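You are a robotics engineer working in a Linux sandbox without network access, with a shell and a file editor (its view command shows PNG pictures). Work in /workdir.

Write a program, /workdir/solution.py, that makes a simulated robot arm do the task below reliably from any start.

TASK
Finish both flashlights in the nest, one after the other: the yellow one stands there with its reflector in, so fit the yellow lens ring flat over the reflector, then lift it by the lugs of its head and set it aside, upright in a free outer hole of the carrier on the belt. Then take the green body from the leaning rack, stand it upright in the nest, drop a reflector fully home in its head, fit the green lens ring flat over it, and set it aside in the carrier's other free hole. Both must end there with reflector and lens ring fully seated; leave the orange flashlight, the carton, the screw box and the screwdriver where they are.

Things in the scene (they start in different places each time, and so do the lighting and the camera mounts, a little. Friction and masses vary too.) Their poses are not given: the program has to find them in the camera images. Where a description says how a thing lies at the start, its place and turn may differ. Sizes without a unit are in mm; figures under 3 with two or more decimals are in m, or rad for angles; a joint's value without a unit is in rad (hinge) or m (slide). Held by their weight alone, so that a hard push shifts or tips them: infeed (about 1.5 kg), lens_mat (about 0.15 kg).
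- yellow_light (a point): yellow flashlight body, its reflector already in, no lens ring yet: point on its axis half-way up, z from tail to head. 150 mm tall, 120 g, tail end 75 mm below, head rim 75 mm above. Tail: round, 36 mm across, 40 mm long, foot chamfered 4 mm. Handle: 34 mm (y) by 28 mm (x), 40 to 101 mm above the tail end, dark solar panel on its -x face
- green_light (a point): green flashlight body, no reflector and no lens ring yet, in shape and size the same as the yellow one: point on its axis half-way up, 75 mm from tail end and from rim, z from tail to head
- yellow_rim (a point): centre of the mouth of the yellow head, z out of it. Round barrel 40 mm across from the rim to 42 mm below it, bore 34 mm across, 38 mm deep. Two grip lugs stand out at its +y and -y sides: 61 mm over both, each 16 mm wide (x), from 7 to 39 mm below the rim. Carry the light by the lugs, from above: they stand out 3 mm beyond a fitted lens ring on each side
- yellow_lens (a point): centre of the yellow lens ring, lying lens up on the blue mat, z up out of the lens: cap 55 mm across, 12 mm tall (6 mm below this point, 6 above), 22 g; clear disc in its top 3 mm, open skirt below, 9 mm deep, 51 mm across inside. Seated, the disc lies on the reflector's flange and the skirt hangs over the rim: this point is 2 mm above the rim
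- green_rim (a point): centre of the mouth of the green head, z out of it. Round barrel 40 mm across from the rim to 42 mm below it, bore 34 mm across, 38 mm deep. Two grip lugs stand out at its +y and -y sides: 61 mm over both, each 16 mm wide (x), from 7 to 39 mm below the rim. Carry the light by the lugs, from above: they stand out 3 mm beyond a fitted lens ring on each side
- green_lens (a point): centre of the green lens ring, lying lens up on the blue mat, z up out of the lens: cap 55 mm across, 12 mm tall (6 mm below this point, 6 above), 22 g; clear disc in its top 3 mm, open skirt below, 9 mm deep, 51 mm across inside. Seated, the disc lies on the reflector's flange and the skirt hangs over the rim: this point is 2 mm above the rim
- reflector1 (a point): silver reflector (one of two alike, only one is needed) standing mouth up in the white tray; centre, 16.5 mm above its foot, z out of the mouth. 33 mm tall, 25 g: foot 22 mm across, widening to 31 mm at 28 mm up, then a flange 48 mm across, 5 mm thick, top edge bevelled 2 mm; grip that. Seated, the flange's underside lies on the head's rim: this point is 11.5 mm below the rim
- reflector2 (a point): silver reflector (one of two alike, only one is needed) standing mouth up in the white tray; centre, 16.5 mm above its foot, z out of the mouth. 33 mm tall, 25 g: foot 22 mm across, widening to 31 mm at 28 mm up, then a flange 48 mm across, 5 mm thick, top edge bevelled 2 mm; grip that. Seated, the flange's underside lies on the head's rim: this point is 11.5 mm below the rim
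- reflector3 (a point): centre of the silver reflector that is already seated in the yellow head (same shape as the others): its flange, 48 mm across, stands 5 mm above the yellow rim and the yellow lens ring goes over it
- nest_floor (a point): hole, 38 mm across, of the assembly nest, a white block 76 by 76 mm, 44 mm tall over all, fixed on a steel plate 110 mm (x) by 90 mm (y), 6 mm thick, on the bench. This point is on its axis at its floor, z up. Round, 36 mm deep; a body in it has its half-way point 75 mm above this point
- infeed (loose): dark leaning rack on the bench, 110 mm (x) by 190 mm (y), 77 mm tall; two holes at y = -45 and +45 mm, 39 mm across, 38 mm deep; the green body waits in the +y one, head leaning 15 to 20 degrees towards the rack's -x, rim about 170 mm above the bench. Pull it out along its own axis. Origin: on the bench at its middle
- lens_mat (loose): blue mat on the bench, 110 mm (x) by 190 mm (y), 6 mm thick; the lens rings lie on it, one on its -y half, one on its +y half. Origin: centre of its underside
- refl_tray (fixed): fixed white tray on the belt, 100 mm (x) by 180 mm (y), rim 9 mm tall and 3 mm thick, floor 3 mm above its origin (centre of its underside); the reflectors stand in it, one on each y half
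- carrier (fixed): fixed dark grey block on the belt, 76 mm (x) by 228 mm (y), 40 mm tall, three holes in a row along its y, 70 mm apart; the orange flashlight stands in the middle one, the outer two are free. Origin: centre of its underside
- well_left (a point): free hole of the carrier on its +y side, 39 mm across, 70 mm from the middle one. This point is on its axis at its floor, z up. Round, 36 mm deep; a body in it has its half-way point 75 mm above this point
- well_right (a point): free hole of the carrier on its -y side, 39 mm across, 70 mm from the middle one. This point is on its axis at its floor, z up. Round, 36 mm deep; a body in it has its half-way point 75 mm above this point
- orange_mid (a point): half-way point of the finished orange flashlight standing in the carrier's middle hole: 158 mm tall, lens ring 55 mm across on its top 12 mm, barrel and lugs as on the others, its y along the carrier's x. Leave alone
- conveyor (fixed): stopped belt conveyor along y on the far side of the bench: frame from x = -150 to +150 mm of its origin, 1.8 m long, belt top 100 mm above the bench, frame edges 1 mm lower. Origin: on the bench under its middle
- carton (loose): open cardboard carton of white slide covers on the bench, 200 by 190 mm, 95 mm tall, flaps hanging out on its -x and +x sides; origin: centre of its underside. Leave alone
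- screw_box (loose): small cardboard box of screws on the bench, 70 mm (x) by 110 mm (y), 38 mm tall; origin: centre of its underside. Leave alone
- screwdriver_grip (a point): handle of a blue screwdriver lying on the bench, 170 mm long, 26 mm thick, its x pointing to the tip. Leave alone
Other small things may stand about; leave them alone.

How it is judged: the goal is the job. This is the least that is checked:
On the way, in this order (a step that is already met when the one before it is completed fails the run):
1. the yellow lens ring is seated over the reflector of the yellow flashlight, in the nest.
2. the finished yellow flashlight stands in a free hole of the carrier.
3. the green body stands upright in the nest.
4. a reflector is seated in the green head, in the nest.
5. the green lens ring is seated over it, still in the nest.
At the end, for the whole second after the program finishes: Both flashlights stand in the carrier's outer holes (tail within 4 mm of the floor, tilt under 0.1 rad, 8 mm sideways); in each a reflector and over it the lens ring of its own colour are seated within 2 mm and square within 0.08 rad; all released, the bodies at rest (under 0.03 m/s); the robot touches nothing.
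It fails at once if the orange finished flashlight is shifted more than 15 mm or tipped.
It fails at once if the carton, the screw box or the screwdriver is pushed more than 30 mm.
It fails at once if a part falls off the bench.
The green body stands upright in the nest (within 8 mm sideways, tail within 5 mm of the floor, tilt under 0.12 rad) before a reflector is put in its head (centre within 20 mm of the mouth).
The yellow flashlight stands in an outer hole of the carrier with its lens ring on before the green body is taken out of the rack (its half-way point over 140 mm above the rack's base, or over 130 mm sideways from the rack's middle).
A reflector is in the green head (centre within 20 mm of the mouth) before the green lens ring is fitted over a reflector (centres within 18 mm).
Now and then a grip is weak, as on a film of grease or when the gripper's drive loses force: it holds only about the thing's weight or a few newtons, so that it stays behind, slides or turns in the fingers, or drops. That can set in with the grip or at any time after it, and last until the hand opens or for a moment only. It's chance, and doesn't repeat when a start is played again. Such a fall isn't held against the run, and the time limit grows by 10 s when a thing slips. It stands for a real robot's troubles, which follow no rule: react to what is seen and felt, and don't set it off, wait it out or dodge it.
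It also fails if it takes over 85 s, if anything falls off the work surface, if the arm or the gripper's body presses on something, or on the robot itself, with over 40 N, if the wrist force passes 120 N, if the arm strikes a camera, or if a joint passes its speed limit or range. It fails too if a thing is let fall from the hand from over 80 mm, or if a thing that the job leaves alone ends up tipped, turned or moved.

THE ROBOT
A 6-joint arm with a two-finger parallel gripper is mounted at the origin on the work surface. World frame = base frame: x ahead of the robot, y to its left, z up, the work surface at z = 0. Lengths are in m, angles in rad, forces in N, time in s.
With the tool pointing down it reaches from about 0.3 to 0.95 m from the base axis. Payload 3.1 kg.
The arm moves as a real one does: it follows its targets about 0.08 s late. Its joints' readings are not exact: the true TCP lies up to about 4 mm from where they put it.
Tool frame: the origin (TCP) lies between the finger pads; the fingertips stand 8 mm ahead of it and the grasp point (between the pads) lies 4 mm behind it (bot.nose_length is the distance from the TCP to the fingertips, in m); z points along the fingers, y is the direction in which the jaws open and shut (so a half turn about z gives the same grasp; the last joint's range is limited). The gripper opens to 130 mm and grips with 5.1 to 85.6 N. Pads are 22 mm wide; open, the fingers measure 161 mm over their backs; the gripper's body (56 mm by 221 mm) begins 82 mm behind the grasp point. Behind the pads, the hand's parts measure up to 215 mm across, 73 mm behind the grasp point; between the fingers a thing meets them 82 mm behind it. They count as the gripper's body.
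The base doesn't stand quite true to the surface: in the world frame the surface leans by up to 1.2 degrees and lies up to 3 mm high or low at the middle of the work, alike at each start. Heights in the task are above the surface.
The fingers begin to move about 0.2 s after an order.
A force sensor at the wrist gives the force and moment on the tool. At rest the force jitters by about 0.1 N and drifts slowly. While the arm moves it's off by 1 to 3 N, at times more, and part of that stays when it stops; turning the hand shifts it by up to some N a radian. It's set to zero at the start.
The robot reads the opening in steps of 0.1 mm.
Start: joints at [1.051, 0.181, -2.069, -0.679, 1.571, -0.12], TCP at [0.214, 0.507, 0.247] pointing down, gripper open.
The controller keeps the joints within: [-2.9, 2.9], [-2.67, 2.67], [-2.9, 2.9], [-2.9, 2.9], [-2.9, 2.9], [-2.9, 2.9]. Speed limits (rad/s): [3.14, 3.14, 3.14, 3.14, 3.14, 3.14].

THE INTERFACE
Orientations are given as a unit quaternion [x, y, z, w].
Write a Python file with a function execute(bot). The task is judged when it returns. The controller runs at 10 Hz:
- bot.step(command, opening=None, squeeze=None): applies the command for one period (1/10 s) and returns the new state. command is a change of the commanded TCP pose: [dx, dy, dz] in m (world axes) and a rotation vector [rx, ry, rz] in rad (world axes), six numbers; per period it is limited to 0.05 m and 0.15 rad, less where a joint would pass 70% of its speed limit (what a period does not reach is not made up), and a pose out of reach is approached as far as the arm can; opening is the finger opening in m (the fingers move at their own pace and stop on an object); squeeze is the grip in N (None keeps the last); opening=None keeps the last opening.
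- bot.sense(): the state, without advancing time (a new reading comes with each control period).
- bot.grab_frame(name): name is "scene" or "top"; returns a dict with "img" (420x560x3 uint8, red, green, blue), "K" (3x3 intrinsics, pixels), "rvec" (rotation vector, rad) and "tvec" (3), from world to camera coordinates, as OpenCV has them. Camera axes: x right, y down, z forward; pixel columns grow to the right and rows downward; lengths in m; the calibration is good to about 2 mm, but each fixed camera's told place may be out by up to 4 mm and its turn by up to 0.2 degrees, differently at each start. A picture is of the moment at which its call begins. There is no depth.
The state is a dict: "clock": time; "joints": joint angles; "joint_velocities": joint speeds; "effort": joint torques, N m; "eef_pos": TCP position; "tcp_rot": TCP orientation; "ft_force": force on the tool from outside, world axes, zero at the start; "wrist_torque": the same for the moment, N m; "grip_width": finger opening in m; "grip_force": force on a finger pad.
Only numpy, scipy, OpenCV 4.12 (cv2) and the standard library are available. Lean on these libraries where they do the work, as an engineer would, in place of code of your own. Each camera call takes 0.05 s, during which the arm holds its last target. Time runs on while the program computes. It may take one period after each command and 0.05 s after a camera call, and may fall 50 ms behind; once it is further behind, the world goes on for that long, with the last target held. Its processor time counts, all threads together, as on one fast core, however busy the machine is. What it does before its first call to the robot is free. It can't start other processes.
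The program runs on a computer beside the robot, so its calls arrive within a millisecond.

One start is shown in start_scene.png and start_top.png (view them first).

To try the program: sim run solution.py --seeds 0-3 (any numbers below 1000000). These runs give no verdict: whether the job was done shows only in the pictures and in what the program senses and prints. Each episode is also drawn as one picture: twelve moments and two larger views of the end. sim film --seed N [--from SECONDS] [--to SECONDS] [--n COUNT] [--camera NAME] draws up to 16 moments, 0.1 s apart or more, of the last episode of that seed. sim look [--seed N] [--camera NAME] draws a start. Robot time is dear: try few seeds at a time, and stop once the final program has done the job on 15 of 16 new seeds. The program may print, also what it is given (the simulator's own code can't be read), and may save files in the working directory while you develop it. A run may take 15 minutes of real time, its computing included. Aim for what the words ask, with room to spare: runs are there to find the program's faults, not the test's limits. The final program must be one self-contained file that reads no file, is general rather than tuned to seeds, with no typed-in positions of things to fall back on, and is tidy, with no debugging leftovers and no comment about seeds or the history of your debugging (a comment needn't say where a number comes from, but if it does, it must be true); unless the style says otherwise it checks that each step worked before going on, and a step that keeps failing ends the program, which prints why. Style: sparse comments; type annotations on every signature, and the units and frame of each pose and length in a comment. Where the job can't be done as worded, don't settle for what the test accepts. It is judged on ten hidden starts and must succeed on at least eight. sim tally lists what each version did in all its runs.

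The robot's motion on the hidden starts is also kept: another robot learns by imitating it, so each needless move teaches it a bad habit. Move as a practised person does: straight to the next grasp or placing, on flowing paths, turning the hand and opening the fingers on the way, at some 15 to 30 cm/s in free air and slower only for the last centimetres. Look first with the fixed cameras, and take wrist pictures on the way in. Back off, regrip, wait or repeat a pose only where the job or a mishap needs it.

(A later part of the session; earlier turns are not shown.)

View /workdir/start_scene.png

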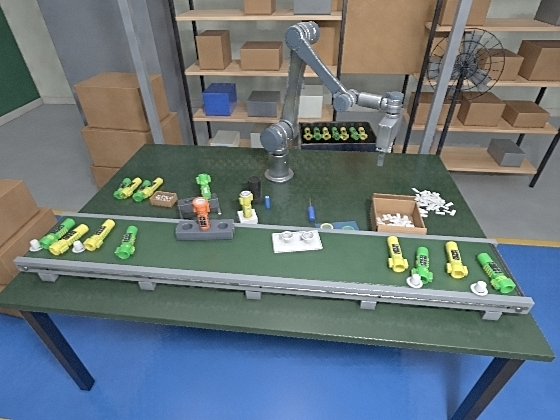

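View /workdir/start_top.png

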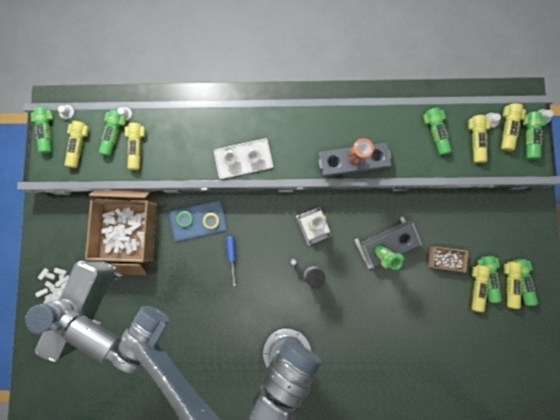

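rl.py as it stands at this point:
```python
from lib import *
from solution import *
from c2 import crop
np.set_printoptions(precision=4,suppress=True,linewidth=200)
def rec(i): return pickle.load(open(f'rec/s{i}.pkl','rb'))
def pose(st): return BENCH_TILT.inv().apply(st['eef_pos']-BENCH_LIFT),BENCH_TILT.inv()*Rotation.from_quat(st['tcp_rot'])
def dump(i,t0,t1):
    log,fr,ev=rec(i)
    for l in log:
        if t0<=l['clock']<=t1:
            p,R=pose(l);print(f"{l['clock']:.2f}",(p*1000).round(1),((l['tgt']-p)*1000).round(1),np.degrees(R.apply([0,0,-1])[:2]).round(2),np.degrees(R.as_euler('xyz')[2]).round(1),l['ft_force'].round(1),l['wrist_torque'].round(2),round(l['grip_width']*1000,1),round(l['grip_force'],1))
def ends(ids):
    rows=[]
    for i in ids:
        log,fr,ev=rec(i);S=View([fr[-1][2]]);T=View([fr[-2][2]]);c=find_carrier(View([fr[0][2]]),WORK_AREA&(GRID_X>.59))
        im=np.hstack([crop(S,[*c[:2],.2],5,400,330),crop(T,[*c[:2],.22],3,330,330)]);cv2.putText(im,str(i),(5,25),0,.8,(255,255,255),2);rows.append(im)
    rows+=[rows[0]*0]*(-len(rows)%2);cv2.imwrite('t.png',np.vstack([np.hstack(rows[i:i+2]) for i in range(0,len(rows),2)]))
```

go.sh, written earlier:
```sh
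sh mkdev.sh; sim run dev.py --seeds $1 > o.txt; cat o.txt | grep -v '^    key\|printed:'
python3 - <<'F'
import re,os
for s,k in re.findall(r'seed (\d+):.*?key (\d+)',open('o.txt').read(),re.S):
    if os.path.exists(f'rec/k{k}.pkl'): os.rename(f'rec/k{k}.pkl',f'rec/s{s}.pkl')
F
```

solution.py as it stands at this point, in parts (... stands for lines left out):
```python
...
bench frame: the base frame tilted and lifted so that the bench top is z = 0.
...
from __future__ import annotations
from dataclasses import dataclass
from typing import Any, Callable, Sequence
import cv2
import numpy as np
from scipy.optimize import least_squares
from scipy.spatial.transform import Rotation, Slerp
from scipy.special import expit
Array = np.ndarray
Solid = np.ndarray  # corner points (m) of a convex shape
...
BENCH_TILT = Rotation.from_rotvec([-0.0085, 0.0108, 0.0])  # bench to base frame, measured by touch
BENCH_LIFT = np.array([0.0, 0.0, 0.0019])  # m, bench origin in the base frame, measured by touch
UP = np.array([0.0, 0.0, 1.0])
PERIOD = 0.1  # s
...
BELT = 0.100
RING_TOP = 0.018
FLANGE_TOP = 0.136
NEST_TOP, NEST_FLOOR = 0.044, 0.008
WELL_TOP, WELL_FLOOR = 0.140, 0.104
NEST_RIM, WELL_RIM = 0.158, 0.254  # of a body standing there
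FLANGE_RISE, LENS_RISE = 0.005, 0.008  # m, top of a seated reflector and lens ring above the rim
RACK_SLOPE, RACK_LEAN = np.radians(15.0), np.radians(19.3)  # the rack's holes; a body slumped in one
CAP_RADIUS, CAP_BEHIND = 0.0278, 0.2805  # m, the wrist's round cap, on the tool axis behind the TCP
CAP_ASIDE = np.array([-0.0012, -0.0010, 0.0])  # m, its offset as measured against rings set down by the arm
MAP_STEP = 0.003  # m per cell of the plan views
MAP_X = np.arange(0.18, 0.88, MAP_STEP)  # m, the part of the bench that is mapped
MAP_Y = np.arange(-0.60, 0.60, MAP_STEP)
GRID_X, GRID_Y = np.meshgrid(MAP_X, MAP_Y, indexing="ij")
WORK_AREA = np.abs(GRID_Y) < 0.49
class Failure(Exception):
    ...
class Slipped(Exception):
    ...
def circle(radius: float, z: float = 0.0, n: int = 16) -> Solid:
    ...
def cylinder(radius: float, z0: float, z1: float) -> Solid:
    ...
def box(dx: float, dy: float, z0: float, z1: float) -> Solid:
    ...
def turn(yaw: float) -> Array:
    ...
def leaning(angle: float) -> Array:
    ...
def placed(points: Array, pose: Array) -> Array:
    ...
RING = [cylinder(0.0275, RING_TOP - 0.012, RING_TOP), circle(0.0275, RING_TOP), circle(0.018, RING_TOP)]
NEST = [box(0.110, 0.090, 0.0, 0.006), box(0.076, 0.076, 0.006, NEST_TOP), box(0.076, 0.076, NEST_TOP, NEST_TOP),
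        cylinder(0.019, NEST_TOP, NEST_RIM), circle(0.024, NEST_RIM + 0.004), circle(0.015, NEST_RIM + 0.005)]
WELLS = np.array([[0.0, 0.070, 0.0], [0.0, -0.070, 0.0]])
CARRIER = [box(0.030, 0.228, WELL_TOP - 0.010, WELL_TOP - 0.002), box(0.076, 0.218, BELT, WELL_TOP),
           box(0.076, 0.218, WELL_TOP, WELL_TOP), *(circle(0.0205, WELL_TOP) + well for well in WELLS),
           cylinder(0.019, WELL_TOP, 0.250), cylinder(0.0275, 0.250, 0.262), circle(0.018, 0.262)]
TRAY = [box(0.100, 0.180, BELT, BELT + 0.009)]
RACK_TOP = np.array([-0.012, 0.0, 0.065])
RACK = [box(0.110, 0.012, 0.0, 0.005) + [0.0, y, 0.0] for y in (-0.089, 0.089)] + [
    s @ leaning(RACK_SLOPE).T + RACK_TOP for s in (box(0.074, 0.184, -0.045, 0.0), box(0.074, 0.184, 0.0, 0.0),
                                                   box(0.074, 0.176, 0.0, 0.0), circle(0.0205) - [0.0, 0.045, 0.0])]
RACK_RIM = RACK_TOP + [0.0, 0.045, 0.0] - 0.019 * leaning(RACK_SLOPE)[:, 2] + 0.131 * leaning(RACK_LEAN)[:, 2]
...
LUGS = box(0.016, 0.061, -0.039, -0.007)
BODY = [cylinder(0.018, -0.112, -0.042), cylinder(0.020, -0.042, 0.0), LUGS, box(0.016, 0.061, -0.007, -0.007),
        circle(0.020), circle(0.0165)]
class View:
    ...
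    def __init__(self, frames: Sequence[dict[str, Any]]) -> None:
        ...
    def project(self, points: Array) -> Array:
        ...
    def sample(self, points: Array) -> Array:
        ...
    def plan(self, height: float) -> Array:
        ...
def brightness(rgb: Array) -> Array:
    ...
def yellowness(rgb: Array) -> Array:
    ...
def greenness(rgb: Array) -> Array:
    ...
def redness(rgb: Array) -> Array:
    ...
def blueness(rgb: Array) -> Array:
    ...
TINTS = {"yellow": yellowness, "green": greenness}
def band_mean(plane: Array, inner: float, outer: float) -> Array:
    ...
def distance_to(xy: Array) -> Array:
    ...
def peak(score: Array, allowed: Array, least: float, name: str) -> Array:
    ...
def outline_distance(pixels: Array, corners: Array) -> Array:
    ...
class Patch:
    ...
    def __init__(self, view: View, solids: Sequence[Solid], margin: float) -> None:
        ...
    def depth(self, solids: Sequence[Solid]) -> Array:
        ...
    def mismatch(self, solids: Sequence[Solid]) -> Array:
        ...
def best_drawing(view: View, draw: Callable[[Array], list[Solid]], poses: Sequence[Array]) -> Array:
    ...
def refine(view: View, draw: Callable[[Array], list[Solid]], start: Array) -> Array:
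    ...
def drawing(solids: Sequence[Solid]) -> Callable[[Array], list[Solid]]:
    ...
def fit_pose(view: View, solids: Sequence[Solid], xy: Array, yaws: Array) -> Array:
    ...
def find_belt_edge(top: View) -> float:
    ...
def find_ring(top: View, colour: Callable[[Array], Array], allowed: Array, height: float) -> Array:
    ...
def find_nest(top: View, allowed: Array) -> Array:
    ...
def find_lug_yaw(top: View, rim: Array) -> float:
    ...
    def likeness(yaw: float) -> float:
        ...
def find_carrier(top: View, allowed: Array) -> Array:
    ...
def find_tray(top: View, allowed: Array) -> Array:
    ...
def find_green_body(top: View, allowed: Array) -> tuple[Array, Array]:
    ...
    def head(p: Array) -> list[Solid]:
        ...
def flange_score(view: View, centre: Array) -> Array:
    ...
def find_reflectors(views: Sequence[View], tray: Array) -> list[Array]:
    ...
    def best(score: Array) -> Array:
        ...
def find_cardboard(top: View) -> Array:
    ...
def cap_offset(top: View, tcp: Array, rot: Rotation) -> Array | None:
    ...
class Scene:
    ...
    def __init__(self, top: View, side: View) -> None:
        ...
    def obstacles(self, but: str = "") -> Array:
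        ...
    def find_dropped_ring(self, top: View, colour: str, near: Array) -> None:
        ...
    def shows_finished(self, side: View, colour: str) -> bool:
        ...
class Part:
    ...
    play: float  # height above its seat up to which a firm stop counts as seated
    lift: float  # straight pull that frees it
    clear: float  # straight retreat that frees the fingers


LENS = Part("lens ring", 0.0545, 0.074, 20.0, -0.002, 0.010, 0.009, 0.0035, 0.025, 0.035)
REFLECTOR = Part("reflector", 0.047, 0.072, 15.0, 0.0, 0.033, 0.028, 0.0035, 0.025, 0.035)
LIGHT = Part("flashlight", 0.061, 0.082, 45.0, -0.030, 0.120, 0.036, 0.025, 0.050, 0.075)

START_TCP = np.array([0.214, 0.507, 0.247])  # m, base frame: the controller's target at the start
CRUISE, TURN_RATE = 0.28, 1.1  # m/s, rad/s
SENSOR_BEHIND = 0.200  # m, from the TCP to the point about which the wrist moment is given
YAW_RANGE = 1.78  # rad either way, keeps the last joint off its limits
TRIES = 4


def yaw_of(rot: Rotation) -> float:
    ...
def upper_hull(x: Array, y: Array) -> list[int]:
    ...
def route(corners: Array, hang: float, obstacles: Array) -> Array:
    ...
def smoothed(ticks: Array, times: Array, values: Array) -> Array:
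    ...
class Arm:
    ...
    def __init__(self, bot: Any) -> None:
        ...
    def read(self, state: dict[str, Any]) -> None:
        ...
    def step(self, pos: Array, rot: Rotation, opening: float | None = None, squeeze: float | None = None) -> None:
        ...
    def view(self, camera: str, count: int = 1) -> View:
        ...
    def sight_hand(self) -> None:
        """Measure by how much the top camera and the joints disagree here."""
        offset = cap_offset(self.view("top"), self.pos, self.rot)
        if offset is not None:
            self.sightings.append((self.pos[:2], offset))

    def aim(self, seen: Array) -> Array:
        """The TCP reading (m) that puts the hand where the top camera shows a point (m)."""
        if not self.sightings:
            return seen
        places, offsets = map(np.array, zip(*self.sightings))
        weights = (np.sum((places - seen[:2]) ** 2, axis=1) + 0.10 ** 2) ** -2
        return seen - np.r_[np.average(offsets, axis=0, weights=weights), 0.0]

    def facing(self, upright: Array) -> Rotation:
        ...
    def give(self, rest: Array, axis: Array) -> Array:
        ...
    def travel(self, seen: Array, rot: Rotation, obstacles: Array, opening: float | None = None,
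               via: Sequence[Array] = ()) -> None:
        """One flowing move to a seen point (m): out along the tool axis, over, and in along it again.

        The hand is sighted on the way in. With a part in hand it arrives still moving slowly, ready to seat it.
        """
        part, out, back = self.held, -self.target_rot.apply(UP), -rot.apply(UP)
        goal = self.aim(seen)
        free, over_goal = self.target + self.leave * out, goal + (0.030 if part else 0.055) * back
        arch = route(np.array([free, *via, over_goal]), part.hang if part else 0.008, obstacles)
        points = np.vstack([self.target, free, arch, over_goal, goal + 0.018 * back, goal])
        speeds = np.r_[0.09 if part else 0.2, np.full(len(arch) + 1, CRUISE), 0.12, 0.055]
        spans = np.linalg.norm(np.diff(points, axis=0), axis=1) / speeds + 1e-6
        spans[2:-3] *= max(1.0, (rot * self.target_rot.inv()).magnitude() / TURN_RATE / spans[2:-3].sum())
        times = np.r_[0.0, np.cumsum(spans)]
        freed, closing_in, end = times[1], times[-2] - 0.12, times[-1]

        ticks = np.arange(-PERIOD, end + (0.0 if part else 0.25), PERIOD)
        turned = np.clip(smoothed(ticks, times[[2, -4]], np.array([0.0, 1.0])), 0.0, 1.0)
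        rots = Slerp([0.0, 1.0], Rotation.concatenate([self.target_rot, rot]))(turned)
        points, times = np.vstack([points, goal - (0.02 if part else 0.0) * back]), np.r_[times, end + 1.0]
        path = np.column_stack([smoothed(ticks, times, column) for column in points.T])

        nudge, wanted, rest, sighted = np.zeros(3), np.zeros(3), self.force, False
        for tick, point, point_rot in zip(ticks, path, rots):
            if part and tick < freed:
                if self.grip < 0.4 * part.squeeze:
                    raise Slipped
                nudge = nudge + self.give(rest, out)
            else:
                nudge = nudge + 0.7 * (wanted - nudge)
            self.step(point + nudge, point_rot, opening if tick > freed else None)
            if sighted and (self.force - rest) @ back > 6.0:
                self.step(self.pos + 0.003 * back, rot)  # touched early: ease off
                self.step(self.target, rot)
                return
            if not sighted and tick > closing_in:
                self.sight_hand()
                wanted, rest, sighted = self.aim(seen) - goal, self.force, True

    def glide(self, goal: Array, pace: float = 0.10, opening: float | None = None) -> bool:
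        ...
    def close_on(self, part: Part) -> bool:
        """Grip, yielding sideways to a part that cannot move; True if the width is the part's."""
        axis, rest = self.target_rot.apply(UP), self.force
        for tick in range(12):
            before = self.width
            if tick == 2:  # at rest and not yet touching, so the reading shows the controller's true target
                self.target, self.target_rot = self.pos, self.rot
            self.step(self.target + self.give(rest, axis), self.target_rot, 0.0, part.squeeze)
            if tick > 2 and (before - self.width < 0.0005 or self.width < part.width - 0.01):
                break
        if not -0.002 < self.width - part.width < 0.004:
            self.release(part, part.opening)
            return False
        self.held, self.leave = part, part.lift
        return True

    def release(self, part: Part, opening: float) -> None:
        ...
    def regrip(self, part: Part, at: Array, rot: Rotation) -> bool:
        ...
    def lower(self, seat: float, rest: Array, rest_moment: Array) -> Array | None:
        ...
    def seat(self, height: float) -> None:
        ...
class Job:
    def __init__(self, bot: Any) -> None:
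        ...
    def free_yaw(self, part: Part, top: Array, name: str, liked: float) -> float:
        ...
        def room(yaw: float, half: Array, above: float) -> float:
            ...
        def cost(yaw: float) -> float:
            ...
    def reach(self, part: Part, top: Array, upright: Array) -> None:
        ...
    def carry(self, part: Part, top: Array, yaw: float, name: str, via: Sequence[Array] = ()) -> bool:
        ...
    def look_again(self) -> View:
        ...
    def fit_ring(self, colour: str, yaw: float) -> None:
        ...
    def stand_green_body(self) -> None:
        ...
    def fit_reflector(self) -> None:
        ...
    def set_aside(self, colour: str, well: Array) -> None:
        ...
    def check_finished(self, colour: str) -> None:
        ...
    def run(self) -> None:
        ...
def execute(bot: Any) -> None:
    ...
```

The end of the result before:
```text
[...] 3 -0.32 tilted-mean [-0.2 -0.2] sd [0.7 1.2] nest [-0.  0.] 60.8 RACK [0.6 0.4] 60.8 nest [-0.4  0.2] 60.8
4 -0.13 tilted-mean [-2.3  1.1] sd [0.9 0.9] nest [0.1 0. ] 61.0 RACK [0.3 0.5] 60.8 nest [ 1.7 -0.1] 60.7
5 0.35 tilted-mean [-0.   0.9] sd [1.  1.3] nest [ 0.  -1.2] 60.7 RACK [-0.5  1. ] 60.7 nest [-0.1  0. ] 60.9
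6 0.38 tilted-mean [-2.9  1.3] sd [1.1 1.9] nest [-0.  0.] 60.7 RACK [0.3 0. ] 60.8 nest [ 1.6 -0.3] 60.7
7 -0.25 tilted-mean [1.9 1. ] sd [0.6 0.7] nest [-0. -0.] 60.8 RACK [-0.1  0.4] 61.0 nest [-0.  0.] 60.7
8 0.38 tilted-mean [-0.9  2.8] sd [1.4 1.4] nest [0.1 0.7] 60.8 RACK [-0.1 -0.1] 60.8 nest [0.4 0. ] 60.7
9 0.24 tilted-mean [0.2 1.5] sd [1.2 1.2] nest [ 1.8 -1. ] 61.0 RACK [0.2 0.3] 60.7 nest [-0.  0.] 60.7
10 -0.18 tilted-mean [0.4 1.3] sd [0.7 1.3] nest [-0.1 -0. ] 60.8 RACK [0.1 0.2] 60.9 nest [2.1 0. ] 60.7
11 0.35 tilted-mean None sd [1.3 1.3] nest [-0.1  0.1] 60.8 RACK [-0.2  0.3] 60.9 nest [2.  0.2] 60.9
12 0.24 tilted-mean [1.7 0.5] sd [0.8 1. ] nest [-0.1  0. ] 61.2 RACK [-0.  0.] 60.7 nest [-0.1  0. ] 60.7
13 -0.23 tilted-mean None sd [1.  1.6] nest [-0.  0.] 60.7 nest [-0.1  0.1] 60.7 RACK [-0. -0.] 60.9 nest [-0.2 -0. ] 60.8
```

```bash
cd /workdir; python3 - <<'E'
s=open('solution.py').read()
s=s.replace('''        """Measure by how much the top camera and the joints disagree here."""
''','''        """Measure by how much the top camera and the joints disagree here, if the cap faces up."""
        if self.rot.apply(UP)[2] > -0.99:
            return
''')
s=s.replace("+ 0.10 ** 2) ** -2","+ 0.15 ** 2) ** -2").replace("0.4 * part.squeeze","0.8 * part.squeeze").replace("0.120, 0.036, 0.025,","0.120, 0.036, 0.029,")
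open('solution.py','w').write(s)
E
cat > inj.sh <<'E'
# usage: inj.sh seed "[(grip_no, ticks_after or 'in')...]"
sh mkdev.sh; cat >> dev.py <<F
PLAN=dict($2)
_step=Rec.step; ST=dict(n=0,k=0,prev=None,drop=0,done=set())
def step(s,c,o=None,q=None):
    arm=ARM[0]
    if arm.held and not ST['prev']: ST['n']+=1; ST['k']=0
    ST['prev']=arm.held; ST['k']+=1; w=PLAN.get(ST['n'])
    if arm.held and w is not None and ST['n'] not in ST['done']:
        if (w==ST['k']) if isinstance(w,int) else (ST['k']>12 and arm.pos[2]<w and c[2]<0):
            ST['done'].add(ST['n']); ST['drop']=2; o=arm.held.width+.005; print('INJECT',ST['n'],arm.pos.round(3))
    elif ST['drop']:
        ST['drop']-=1
        if not ST['drop']: o=0.
    return _step(s,c,o,q)
Rec.step=step
F
sim run dev.py --seeds $1 > o.txt; grep -v 'key\|printed' o.txt
python3 - <<'F'
import re,os
for s,k in re.findall(r'seed (\d+):.*?key (\d+)',open('o.txt').read(),re.S):
    if os.path.exists(f'rec/k{k}.pkl'): os.rename(f'rec/k{k}.pkl',f'rec/si{s}.pkl')
F
E
sh inj.sh 7 "[(1,6),(4,0.195),(6,9),(8,0.195)]"; sh inj.sh 12 "[(1,13),(3,3),(5,3),(7,0.215)]"
```

```text
seed 7: ran (34.75 s, 0.35 s of it while the program computed)
  peaks (forces smoothed over 0.04 s; joint_speed as a share of its limit): {'wrist_N': 15.05, 'joint_speed': 0.55}
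      0.0 travel    2.9s w=74.0 g=0 F=[2.0, 1.0, 1.0] to [371.1, 257.8, 15.8] off [0.5, -0.5] n1 err [0.5, -1.0, -0.2] 
      2.9 close_on  0.5s w=55.3 g=20 F=[0.0, 0.0, 1.0] moved [0.2, -0.5, -0.4] True
    INJECT 1 [0.369 0.258 0.039]
      3.4 travel    1.0s w=41.0 g=0 F=[1.0, 1.0, 1.0] to [377.6, 243.2, 98.2] off [0.5, -0.5] n1 err [-5.2, 5.5, -8.1] EXC
    the lens ring slipped
      4.9 travel    2.4s w=82.0 g=0 F=[2.0, 4.0, 2.0] to [449.9, -18.8, 300.5] off [-0.3, -0.4] n2 err [-0.2, 0.2, 0.4] 
      7.3 travel    2.6s w=74.0 g=0 F=[1.0, 1.0, 1.0] to [377.4, 252.0, 16.1] off [-0.1, -0.2] n3 err [-0.3, 0.4, 0.1] 
      9.9 close_on  0.6s w=54.6 g=4 F=[0.0, 0.0, 1.0] moved [-0.2, 0.4, 0.0] True
     10.5 travel    0.0s w=54.6 g=4 F=[0.0, 0.0, 0.0] to [377.6, 251.8, 16.0] off [-0.1, -0.2] n3 err [0.1, -0.2, -0.0] EXC
    the lens ring slipped
     11.3 close_on  0.5s w=54.2 g=20 F=[0.0, 0.0, 0.0] moved [0.1, -0.3, -0.1] True
     10.5 regrip    1.3s w=54.2 g=20 F=[0.0, 0.0, 1.0]  True
     11.8 travel    3.2s w=54.2 g=20 F=[1.0, 3.0, 1.0] to [469.1, 88.4, 181.0] off [1.1, -0.9] n4 err [-0.1, -0.4, 3.1] 
     15.1 lower     0.9s w=54.2 g=20 F=[2.0, 1.0, 10.0] left -0.1 moved [1.3, 0.0] 
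     16.8 close_on  0.5s w=60.9 g=45 F=[0.0, 1.0, 2.0] moved [-0.0, 0.0, 0.1] True
     17.2 travel    2.2s w=60.9 g=45 F=[2.0, 1.0, 3.0] to [644.7, 200.3, 272.4] off [-0.5, 0.3] n5 err [-0.2, -0.2, 3.9] 
     19.5 lower     1.7s w=60.9 g=45 F=[2.0, 1.0, 9.0] left -0.0 moved [0.6, 0.3] 
     21.5 travel    3.4s w=82.0 g=0 F=[2.0, 1.0, 3.0] to [362.5, -253.2, 143.4] off [-0.5, 0.3] n5 err [-0.2, -1.1, 1.3] 
     24.9 close_on  0.6s w=60.8 g=45 F=[0.0, 2.0, 1.0] moved [0.1, -0.1, 0.2] True
    INJECT 4 [0.467 0.089 0.187]
     25.4 travel    2.8s w=60.8 g=45 F=[2.0, 1.0, 3.0] to [467.9, 90.1, 173.5] off [-0.4, -0.1] n6 err [-0.7, 1.7, 3.3] 
     28.2 lower     0.3s w=47.5 g=18 F=[1.0, 1.0, 2.0] left 37.6 moved [0.1, -0.8] EXC
    the flashlight slipped
     29.7 close_on  0.9s w=75.0 g=0 F=[0.0, 0.0, 1.0] moved [0.6, -0.4, 0.1] False
     28.5 regrip    2.1s w=75.0 g=0 F=[6.0, 2.0, 13.0]  False
     30.6 travel    2.6s w=82.0 g=0 F=[1.0, 1.0, 1.0] to [435.5, -189.0, 299.8] off [0.8, -2.1] n7 err [-0.7, 0.7, -0.2] 
    stopped: cannot find the green body
    weak [(10.2, 5)] [(10.9, 4)] 7
    end 33.25
seed 7 drawn, picture: /workdir/pics/film_56_7.png
1 run
seed 12: ran (58.44 s, 0.39 s of it while the program computed)
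  peaks (forces smoothed over 0.04 s; joint_speed as a share of its limit): {'wrist_N': 18.56, 'joint_speed': 0.37}
      0.0 travel    4.8s w=74.0 g=0 F=[2.0, 2.0, 1.0] to [350.0, -338.1, 16.1] off [1.7, 1.6] n1 err [-0.2, -0.7, 0.0] 
      4.8 close_on  0.5s w=54.8 g=20 F=[0.0, 0.0, 0.0] moved [-0.1, -0.7, -0.4] True
    INJECT 1 [ 0.396 -0.218  0.163]
      5.3 travel    1.7s w=41.0 g=0 F=[1.0, 1.0, 1.0] to [438.8, -104.9, 202.0] off [1.7, 1.6] n1 err [-5.3, -7.4, 1.9] EXC
    the lens ring slipped
      7.5 travel    2.4s w=82.0 g=0 F=[1.0, 1.0, 2.0] to [420.5, 168.3, 300.1] off [1.3, 1.9] n2 err [0.1, 0.6, 0.1] 
      9.9 travel    3.2s w=74.0 g=0 F=[3.0, 2.0, 14.0] to [415.6, -309.3, 14.6] off [1.8, 1.4] n3 err [-0.7, 1.5, -1.6] 
     13.1 close_on  0.5s w=54.2 g=20 F=[0.0, 0.0, 1.0] moved [-0.3, 1.2, -1.1] True
     13.6 travel    2.1s w=54.2 g=20 F=[1.0, 1.0, 1.0] to [448.1, -87.7, 182.5] off [2.0, -0.4] n4 err [0.6, -0.6, 4.2] 
     15.7 lower     0.8s w=54.2 g=20 F=[1.0, 1.0, 7.0] left 3.0 moved [2.0, -1.0] 
     17.3 close_on  0.5s w=61.2 g=45 F=[0.0, 0.0, 2.0] moved [0.7, -0.7, 1.3] True
    INJECT 3 [ 0.447 -0.087  0.129]
     17.8 travel    0.5s w=65.3 g=0 F=[2.0, 1.0, 4.0] to [447.2, -87.7, 149.1] off [2.0, -0.4] n4 err [-1.1, -0.1, -7.2] EXC
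    the flashlight slipped
     19.4 close_on  0.5s w=61.0 g=45 F=[0.0, 0.0, 2.0] moved [0.3, -0.6, 0.3] True
     18.3 regrip    1.6s w=61.0 g=45 F=[1.0, 1.0, 7.0]  True
     19.9 travel    2.4s w=61.0 g=45 F=[2.0, 2.0, 5.0] to [668.5, -155.1, 268.3] off [1.9, -0.9] n5 err [-0.7, -0.0, 2.8] 
     22.3 lower     1.5s w=61.0 g=45 F=[2.0, 2.0, 8.0] left 0.3 moved [-0.1, -0.6] 
     24.1 travel    3.3s w=82.0 g=0 F=[2.0, 1.0, 2.0] to [398.1, 241.5, 142.0] off [1.9, -0.9] n5 err [-0.6, 1.1, -0.0] 
     27.4 close_on  0.6s w=60.7 g=45 F=[0.0, 0.0, 1.0] moved [-0.5, 0.6, -0.5] True
    INJECT 5 [0.398 0.24  0.142]
     28.0 travel    0.5s w=65.3 g=0 F=[3.0, 0.0, 2.0] to [390.6, 241.1, 160.2] off [1.9, -0.9] n5 err [1.0, -1.9, -6.8] EXC
    the flashlight slipped
     29.6 close_on  0.5s w=60.7 g=45 F=[0.0, 1.0, 2.0] moved [1.1, -1.0, 0.4] True
     28.5 regrip    1.6s w=60.7 g=45 F=[3.0, 4.0, 10.0]  True
     30.1 travel    2.7s w=60.7 g=45 F=[2.0, 2.0, 4.0] to [445.3, -85.5, 174.0] off [1.4, -0.5] n6 err [-1.4, 1.0, 3.0] 
     32.7 lower     1.6s w=60.7 g=45 F=[1.0, 4.0, 10.0] left 30.6 moved [-1.0, -2.9] [-0.00783072  0.0243313 ]
     34.7 lower     1.8s w=60.7 g=45 F=[10.0, 1.0, 17.0] left -0.8 moved [-2.2, 0.2] 
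     36.8 travel    2.5s w=72.0 g=0 F=[2.0, 2.0, 1.0] to [656.2, 118.6, 135.9] off [3.2, 0.8] n7 err [-1.1, 0.5, -0.1] 
     39.4 close_on  0.5s w=47.0 g=15 F=[0.0, 0.0, 0.0] moved [-1.0, 0.8, -0.4] True
    INJECT 7 [ 0.449 -0.086  0.213]
     39.9 travel    2.1s w=47.0 g=15 F=[1.0, 2.0, 1.0] to [447.7, -87.0, 199.4] off [1.4, -0.5] n8 err [-0.1, -0.3, 3.3] 
     42.0 lower     0.3s w=33.5 g=0 F=[1.0, 0.0, 1.0] left 18.9 moved [-0.0, -0.2] EXC
    the reflector slipped
     43.2 close_on  0.5s w=47.0 g=15 F=[0.0, 0.0, 2.0] moved [0.5, -0.1, 0.6] True
     42.3 regrip    1.4s w=47.0 g=15 F=[0.0, 0.0, 1.0]  True
     43.7 lower     0.1s w=47.0 g=15 F=[1.0, 1.0, 6.0] left 0.3 moved [0.3, -0.3] 
     44.1 travel    2.6s w=74.0 g=0 F=[2.0, 1.0, 2.0] to [365.9, -421.7, 15.7] off [3.0, 1.9] n9 err [-0.5, 0.1, -0.3] 
     46.8 close_on  0.5s w=54.8 g=20 F=[0.0, 1.0, 0.0] moved [-0.5, -0.0, -0.6] True
     47.3 travel    2.4s w=54.8 g=20 F=[1.0, 1.0, 1.0] to [447.6, -86.1, 181.9] off [1.3, -0.6] n10 err [-0.2, 0.5, 3.0] 
     49.6 lower     1.0s w=54.8 g=20 F=[1.0, 1.0, 11.0] left -0.6 moved [1.1, -1.0] 
     51.4 close_on  0.5s w=60.7 g=45 F=[0.0, 1.0, 1.0] moved [0.0, 0.4, 0.0] True
     51.9 travel    2.4s w=60.7 g=45 F=[1.0, 1.0, 3.0] to [674.5, -17.1, 271.1] off [2.7, 0.7] n11 err [-0.2, -0.7, 3.6] 
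     54.3 lower     1.6s w=60.7 g=45 F=[1.0, 0.0, 6.0] left -0.0 moved [0.5, -0.0] 
    both flashlights are finished and stand in the carrier
    weak [(5.1, 8)] [(47.1, 9)] 3
    end 56.9917
seed 12 drawn, picture: /workdir/pics/film_57_12.png
1 run
```

```bash
cd /workdir; python3 - <<'E'
s=open('solution.py').read()
s=s.replace('''            if tick == 2:  # at rest and not yet touching, so the reading shows the controller's true target
                self.target, self.target_rot = self.pos, self.rot
''','')
s=s.replace("np.array([0.214, 0.507, 0.247])","np.array([0.2142, 0.5065, 0.2467])")
open('solution.py','w').write(s)
E
cat > sm.sh <<'E'
python3 - <<'F'
import re
for l in open('o.txt'):
    l=l.rstrip()
    if re.search('printed|key|drawn|weak \[\] ',l): continue
    m=re.search(r'F=\[(.*?)\]',l)
    if m and 'EXC' not in l:
        F=eval(m[1])
        if 'travel' in l and max(F)<9: continue
        if 'close_on' in l and max(F)<4 and 'True' in l and re.search(' g=(4[456]|20|15) ',l): continue
        if 'lower' in l and max(F)<13 and abs(float(re.search(r'left (\S+)',l)[1]))<1.2: continue
    print(re.sub(r'peaks \(.*limit\)','',l))
F
E
time sh go.sh 100-111 >/dev/null; sh sm.sh 2>/dev/null; python3 -c "
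from rl import *
ends(range(100,112))"
```

View /workdir/t.png

```text
seed 100: ran (43.91 s, 0.66 s of it while the program computed)
  : {'wrist_N': 26.05, 'joint_speed': 0.58}
     21.9 lower     1.5s w=61.5 g=45 F=[8.0, 2.0, 22.0] left -0.1 moved [1.0, 0.5]
    both flashlights are finished and stand in the carrier
    weak [(5.3, 6)] [(5.3, 6)] 1
    end 42.4
seed 101: ran (30.6 s, 0.55 s of it while the program computed)
  : {'wrist_N': 15.21, 'joint_speed': 0.3}
     20.8 lower     1.1s w=60.8 g=45 F=[2.0, 1.0, 14.0] left 35.7 moved [1.8, -0.5] [0.00256395 0.00824889]
     22.3 lower     0.8s w=60.8 g=45 F=[3.0, 1.0, 15.0] left 35.9 moved [2.4, -0.7] [-0.00882774  0.00959369]
     23.5 lower     0.7s w=60.8 g=45 F=[2.0, 1.0, 12.0] left 36.0 moved [2.1, -1.2] [0.00520554 0.01783061]
     24.6 lower     0.8s w=60.8 g=45 F=[4.0, 1.0, 16.0] left 36.1 moved [2.1, -1.3] [-0.00152466  0.02054237]
     25.8 lower     0.7s w=60.8 g=45 F=[2.0, 1.0, 11.0] left 36.1 moved [1.9, -1.5] [-0.0023853   0.02048409]
     26.9 lower     0.7s w=60.8 g=45 F=[2.0, 1.0, 11.0] left 36.1 moved [1.9, -1.9] [-0.00515809  0.02201954]
     28.0 lower     0.8s w=60.8 g=45 F=[3.0, 1.0, 14.0] left 36.2 moved [2.4, -1.4] [-0.00573031  0.02453096]
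    stopped: the flashlight does not go in
    end 29.2
seed 102: ran (40.98 s, 0.63 s of it while the program computed)
  : {'wrist_N': 27.71, 'joint_speed': 0.58}
     19.0 lower     1.9s w=60.9 g=44 F=[14.0, 2.0, 27.0] left -0.1 moved [-2.7, 0.1]
    both flashlights are finished and stand in the carrier
    end 39.5333
seed 103: ran (46.59 s, 0.54 s of it while the program computed)
  : {'wrist_N': 16.99, 'joint_speed': 0.43}
     21.9 lower     1.9s w=60.7 g=45 F=[8.0, 2.0, 17.0] left 2.0 moved [-0.8, 0.3]
     26.9 travel    0.1s w=47.7 g=2 F=[0.0, 0.0, 0.0] to [663.7, 81.9, 136.1] off [2.6, 7.7] n5 err [-0.0, 0.2, -0.9] EXC
    the reflector slipped
     27.0 regrip    1.3s w=47.0 g=15 F=[0.0, 0.0, 0.0]  True
     42.3 lower     1.7s w=60.7 g=45 F=[2.0, 1.0, 12.0] left 4.6 moved [1.2, 0.1]
    both flashlights are finished and stand in the carrier
    weak [(5.4, 10)] [(27.0, 2)] 2
    end 45.1417
seed 104: ran (43.08 s, 0.73 s of it while the program computed)
  : {'wrist_N': 22.94, 'joint_speed': 0.56}
     21.3 lower     1.5s w=61.5 g=45 F=[7.0, 3.0, 17.0] left 0.9 moved [0.4, 0.5]
    both flashlights are finished and stand in the carrier
    weak [(5.6, 6)] [(5.6, 6)] 1
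    end 41.6333
seed 105: ran (41.28 s, 0.33 s of it while the program computed)
  : {'wrist_N': 23.36, 'joint_speed': 0.51}
     18.9 lower     1.7s w=60.9 g=45 F=[8.0, 2.0, 17.0] left -0.6 moved [0.2, -0.5]
    both flashlights are finished and stand in the carrier
    end 39.825
seed 106: ran (44.5 s, 0.55 s of it while the program computed)
  : {'wrist_N': 19.09, 'joint_speed': 0.43}
     21.7 lower     1.7s w=61.0 g=45 F=[5.0, 5.0, 15.0] left -0.5 moved [0.2, 1.1]
    both flashlights are finished and stand in the carrier
    end 43.05
seed 107: ran (43.23 s, 0.48 s of it while the program computed)
  : {'wrist_N': 36.95, 'joint_speed': 0.31}
      2.8 close_on  0.5s w=55.4 g=11 F=[0.0, 0.0, 0.0] moved [0.0, 0.0, 0.0] True
      3.3 travel    0.0s w=55.4 g=11 F=[0.0, 0.0, 0.0] to [376.1, 333.6, 16.0] off [4.7, -2.6] n1 err [-0.1, 0.2, -0.1] EXC
    the lens ring slipped
      3.3 regrip    1.3s w=55.2 g=20 F=[0.0, 0.0, 1.0]  True
     12.1 lower     2.3s w=60.7 g=45 F=[7.0, 3.0, 15.0] left 4.0 moved [-2.3, 1.9]
     21.6 lower     1.6s w=60.9 g=45 F=[12.0, 7.0, 30.0] left -0.1 moved [2.4, 1.2]
    both flashlights are finished and stand in the carrier
    weak [(3.3, 11)] [(3.7, 7)] 5
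    end 41.7833
seed 108: ran (41.13 s, 0.68 s of it while the program computed)
  : {'wrist_N': 21.61, 'joint_speed': 0.49}
     19.7 lower     1.6s w=60.9 g=45 F=[6.0, 1.0, 14.0] left 0.7 moved [3.5, -0.1]
    both flashlights are finished and stand in the carrier
    end 39.6333
seed 109: ran (45.66 s, 0.21 s of it while the program computed)
  : {'wrist_N': 12.62, 'joint_speed': 0.55}
     12.7 lower     1.4s w=60.8 g=45 F=[3.0, 0.0, 11.0] left 31.0 moved [1.8, 0.4] [-0.00499662  0.00073327]
     22.7 lower     1.0s w=60.9 g=45 F=[3.0, 1.0, 13.0] left 36.0 moved [1.5, 0.5] [ 4.99410739e-05 -4.80757478e-03]
     24.1 lower     1.6s w=60.9 g=45 F=[5.0, 1.0, 6.0] left 1.5 moved [4.1, -0.4]
    both flashlights are finished and stand in the carrier
    end 44.2083
seed 110: ran (44.01 s, 0.86 s of it while the program computed)
  : {'wrist_N': 9.74, 'joint_speed': 0.37}
     28.7 lower     0.8s w=46.7 g=15 F=[1.0, 1.0, 6.0] left 2.5 moved [1.0, 0.1]
    both flashlights are finished and stand in the carrier
    weak [(27.1, 6)] [(27.1, 6)] 1
    end 42.5583
seed 111: ran (43.03 s, 0.47 s of it while the program computed)
  : {'wrist_N': 15.42, 'joint_speed': 0.48}
      9.5 close_on  0.5s w=60.7 g=45 F=[3.0, 1.0, 4.0] moved [-0.3, -0.0, 0.0] True
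     21.0 lower     1.0s w=61.2 g=45 F=[3.0, 1.0, 16.0] left 36.0 moved [1.7, -0.2] [-0.01029071 -0.00521143]
     22.4 lower     1.5s w=61.2 g=45 F=[6.0, 2.0, 15.0] left 0.5 moved [-0.4, 0.8]
    both flashlights are finished and stand in the carrier
    end 41.575
12 run

real	7m18.754s
user	0m0.120s
sys	0m0.045s
```

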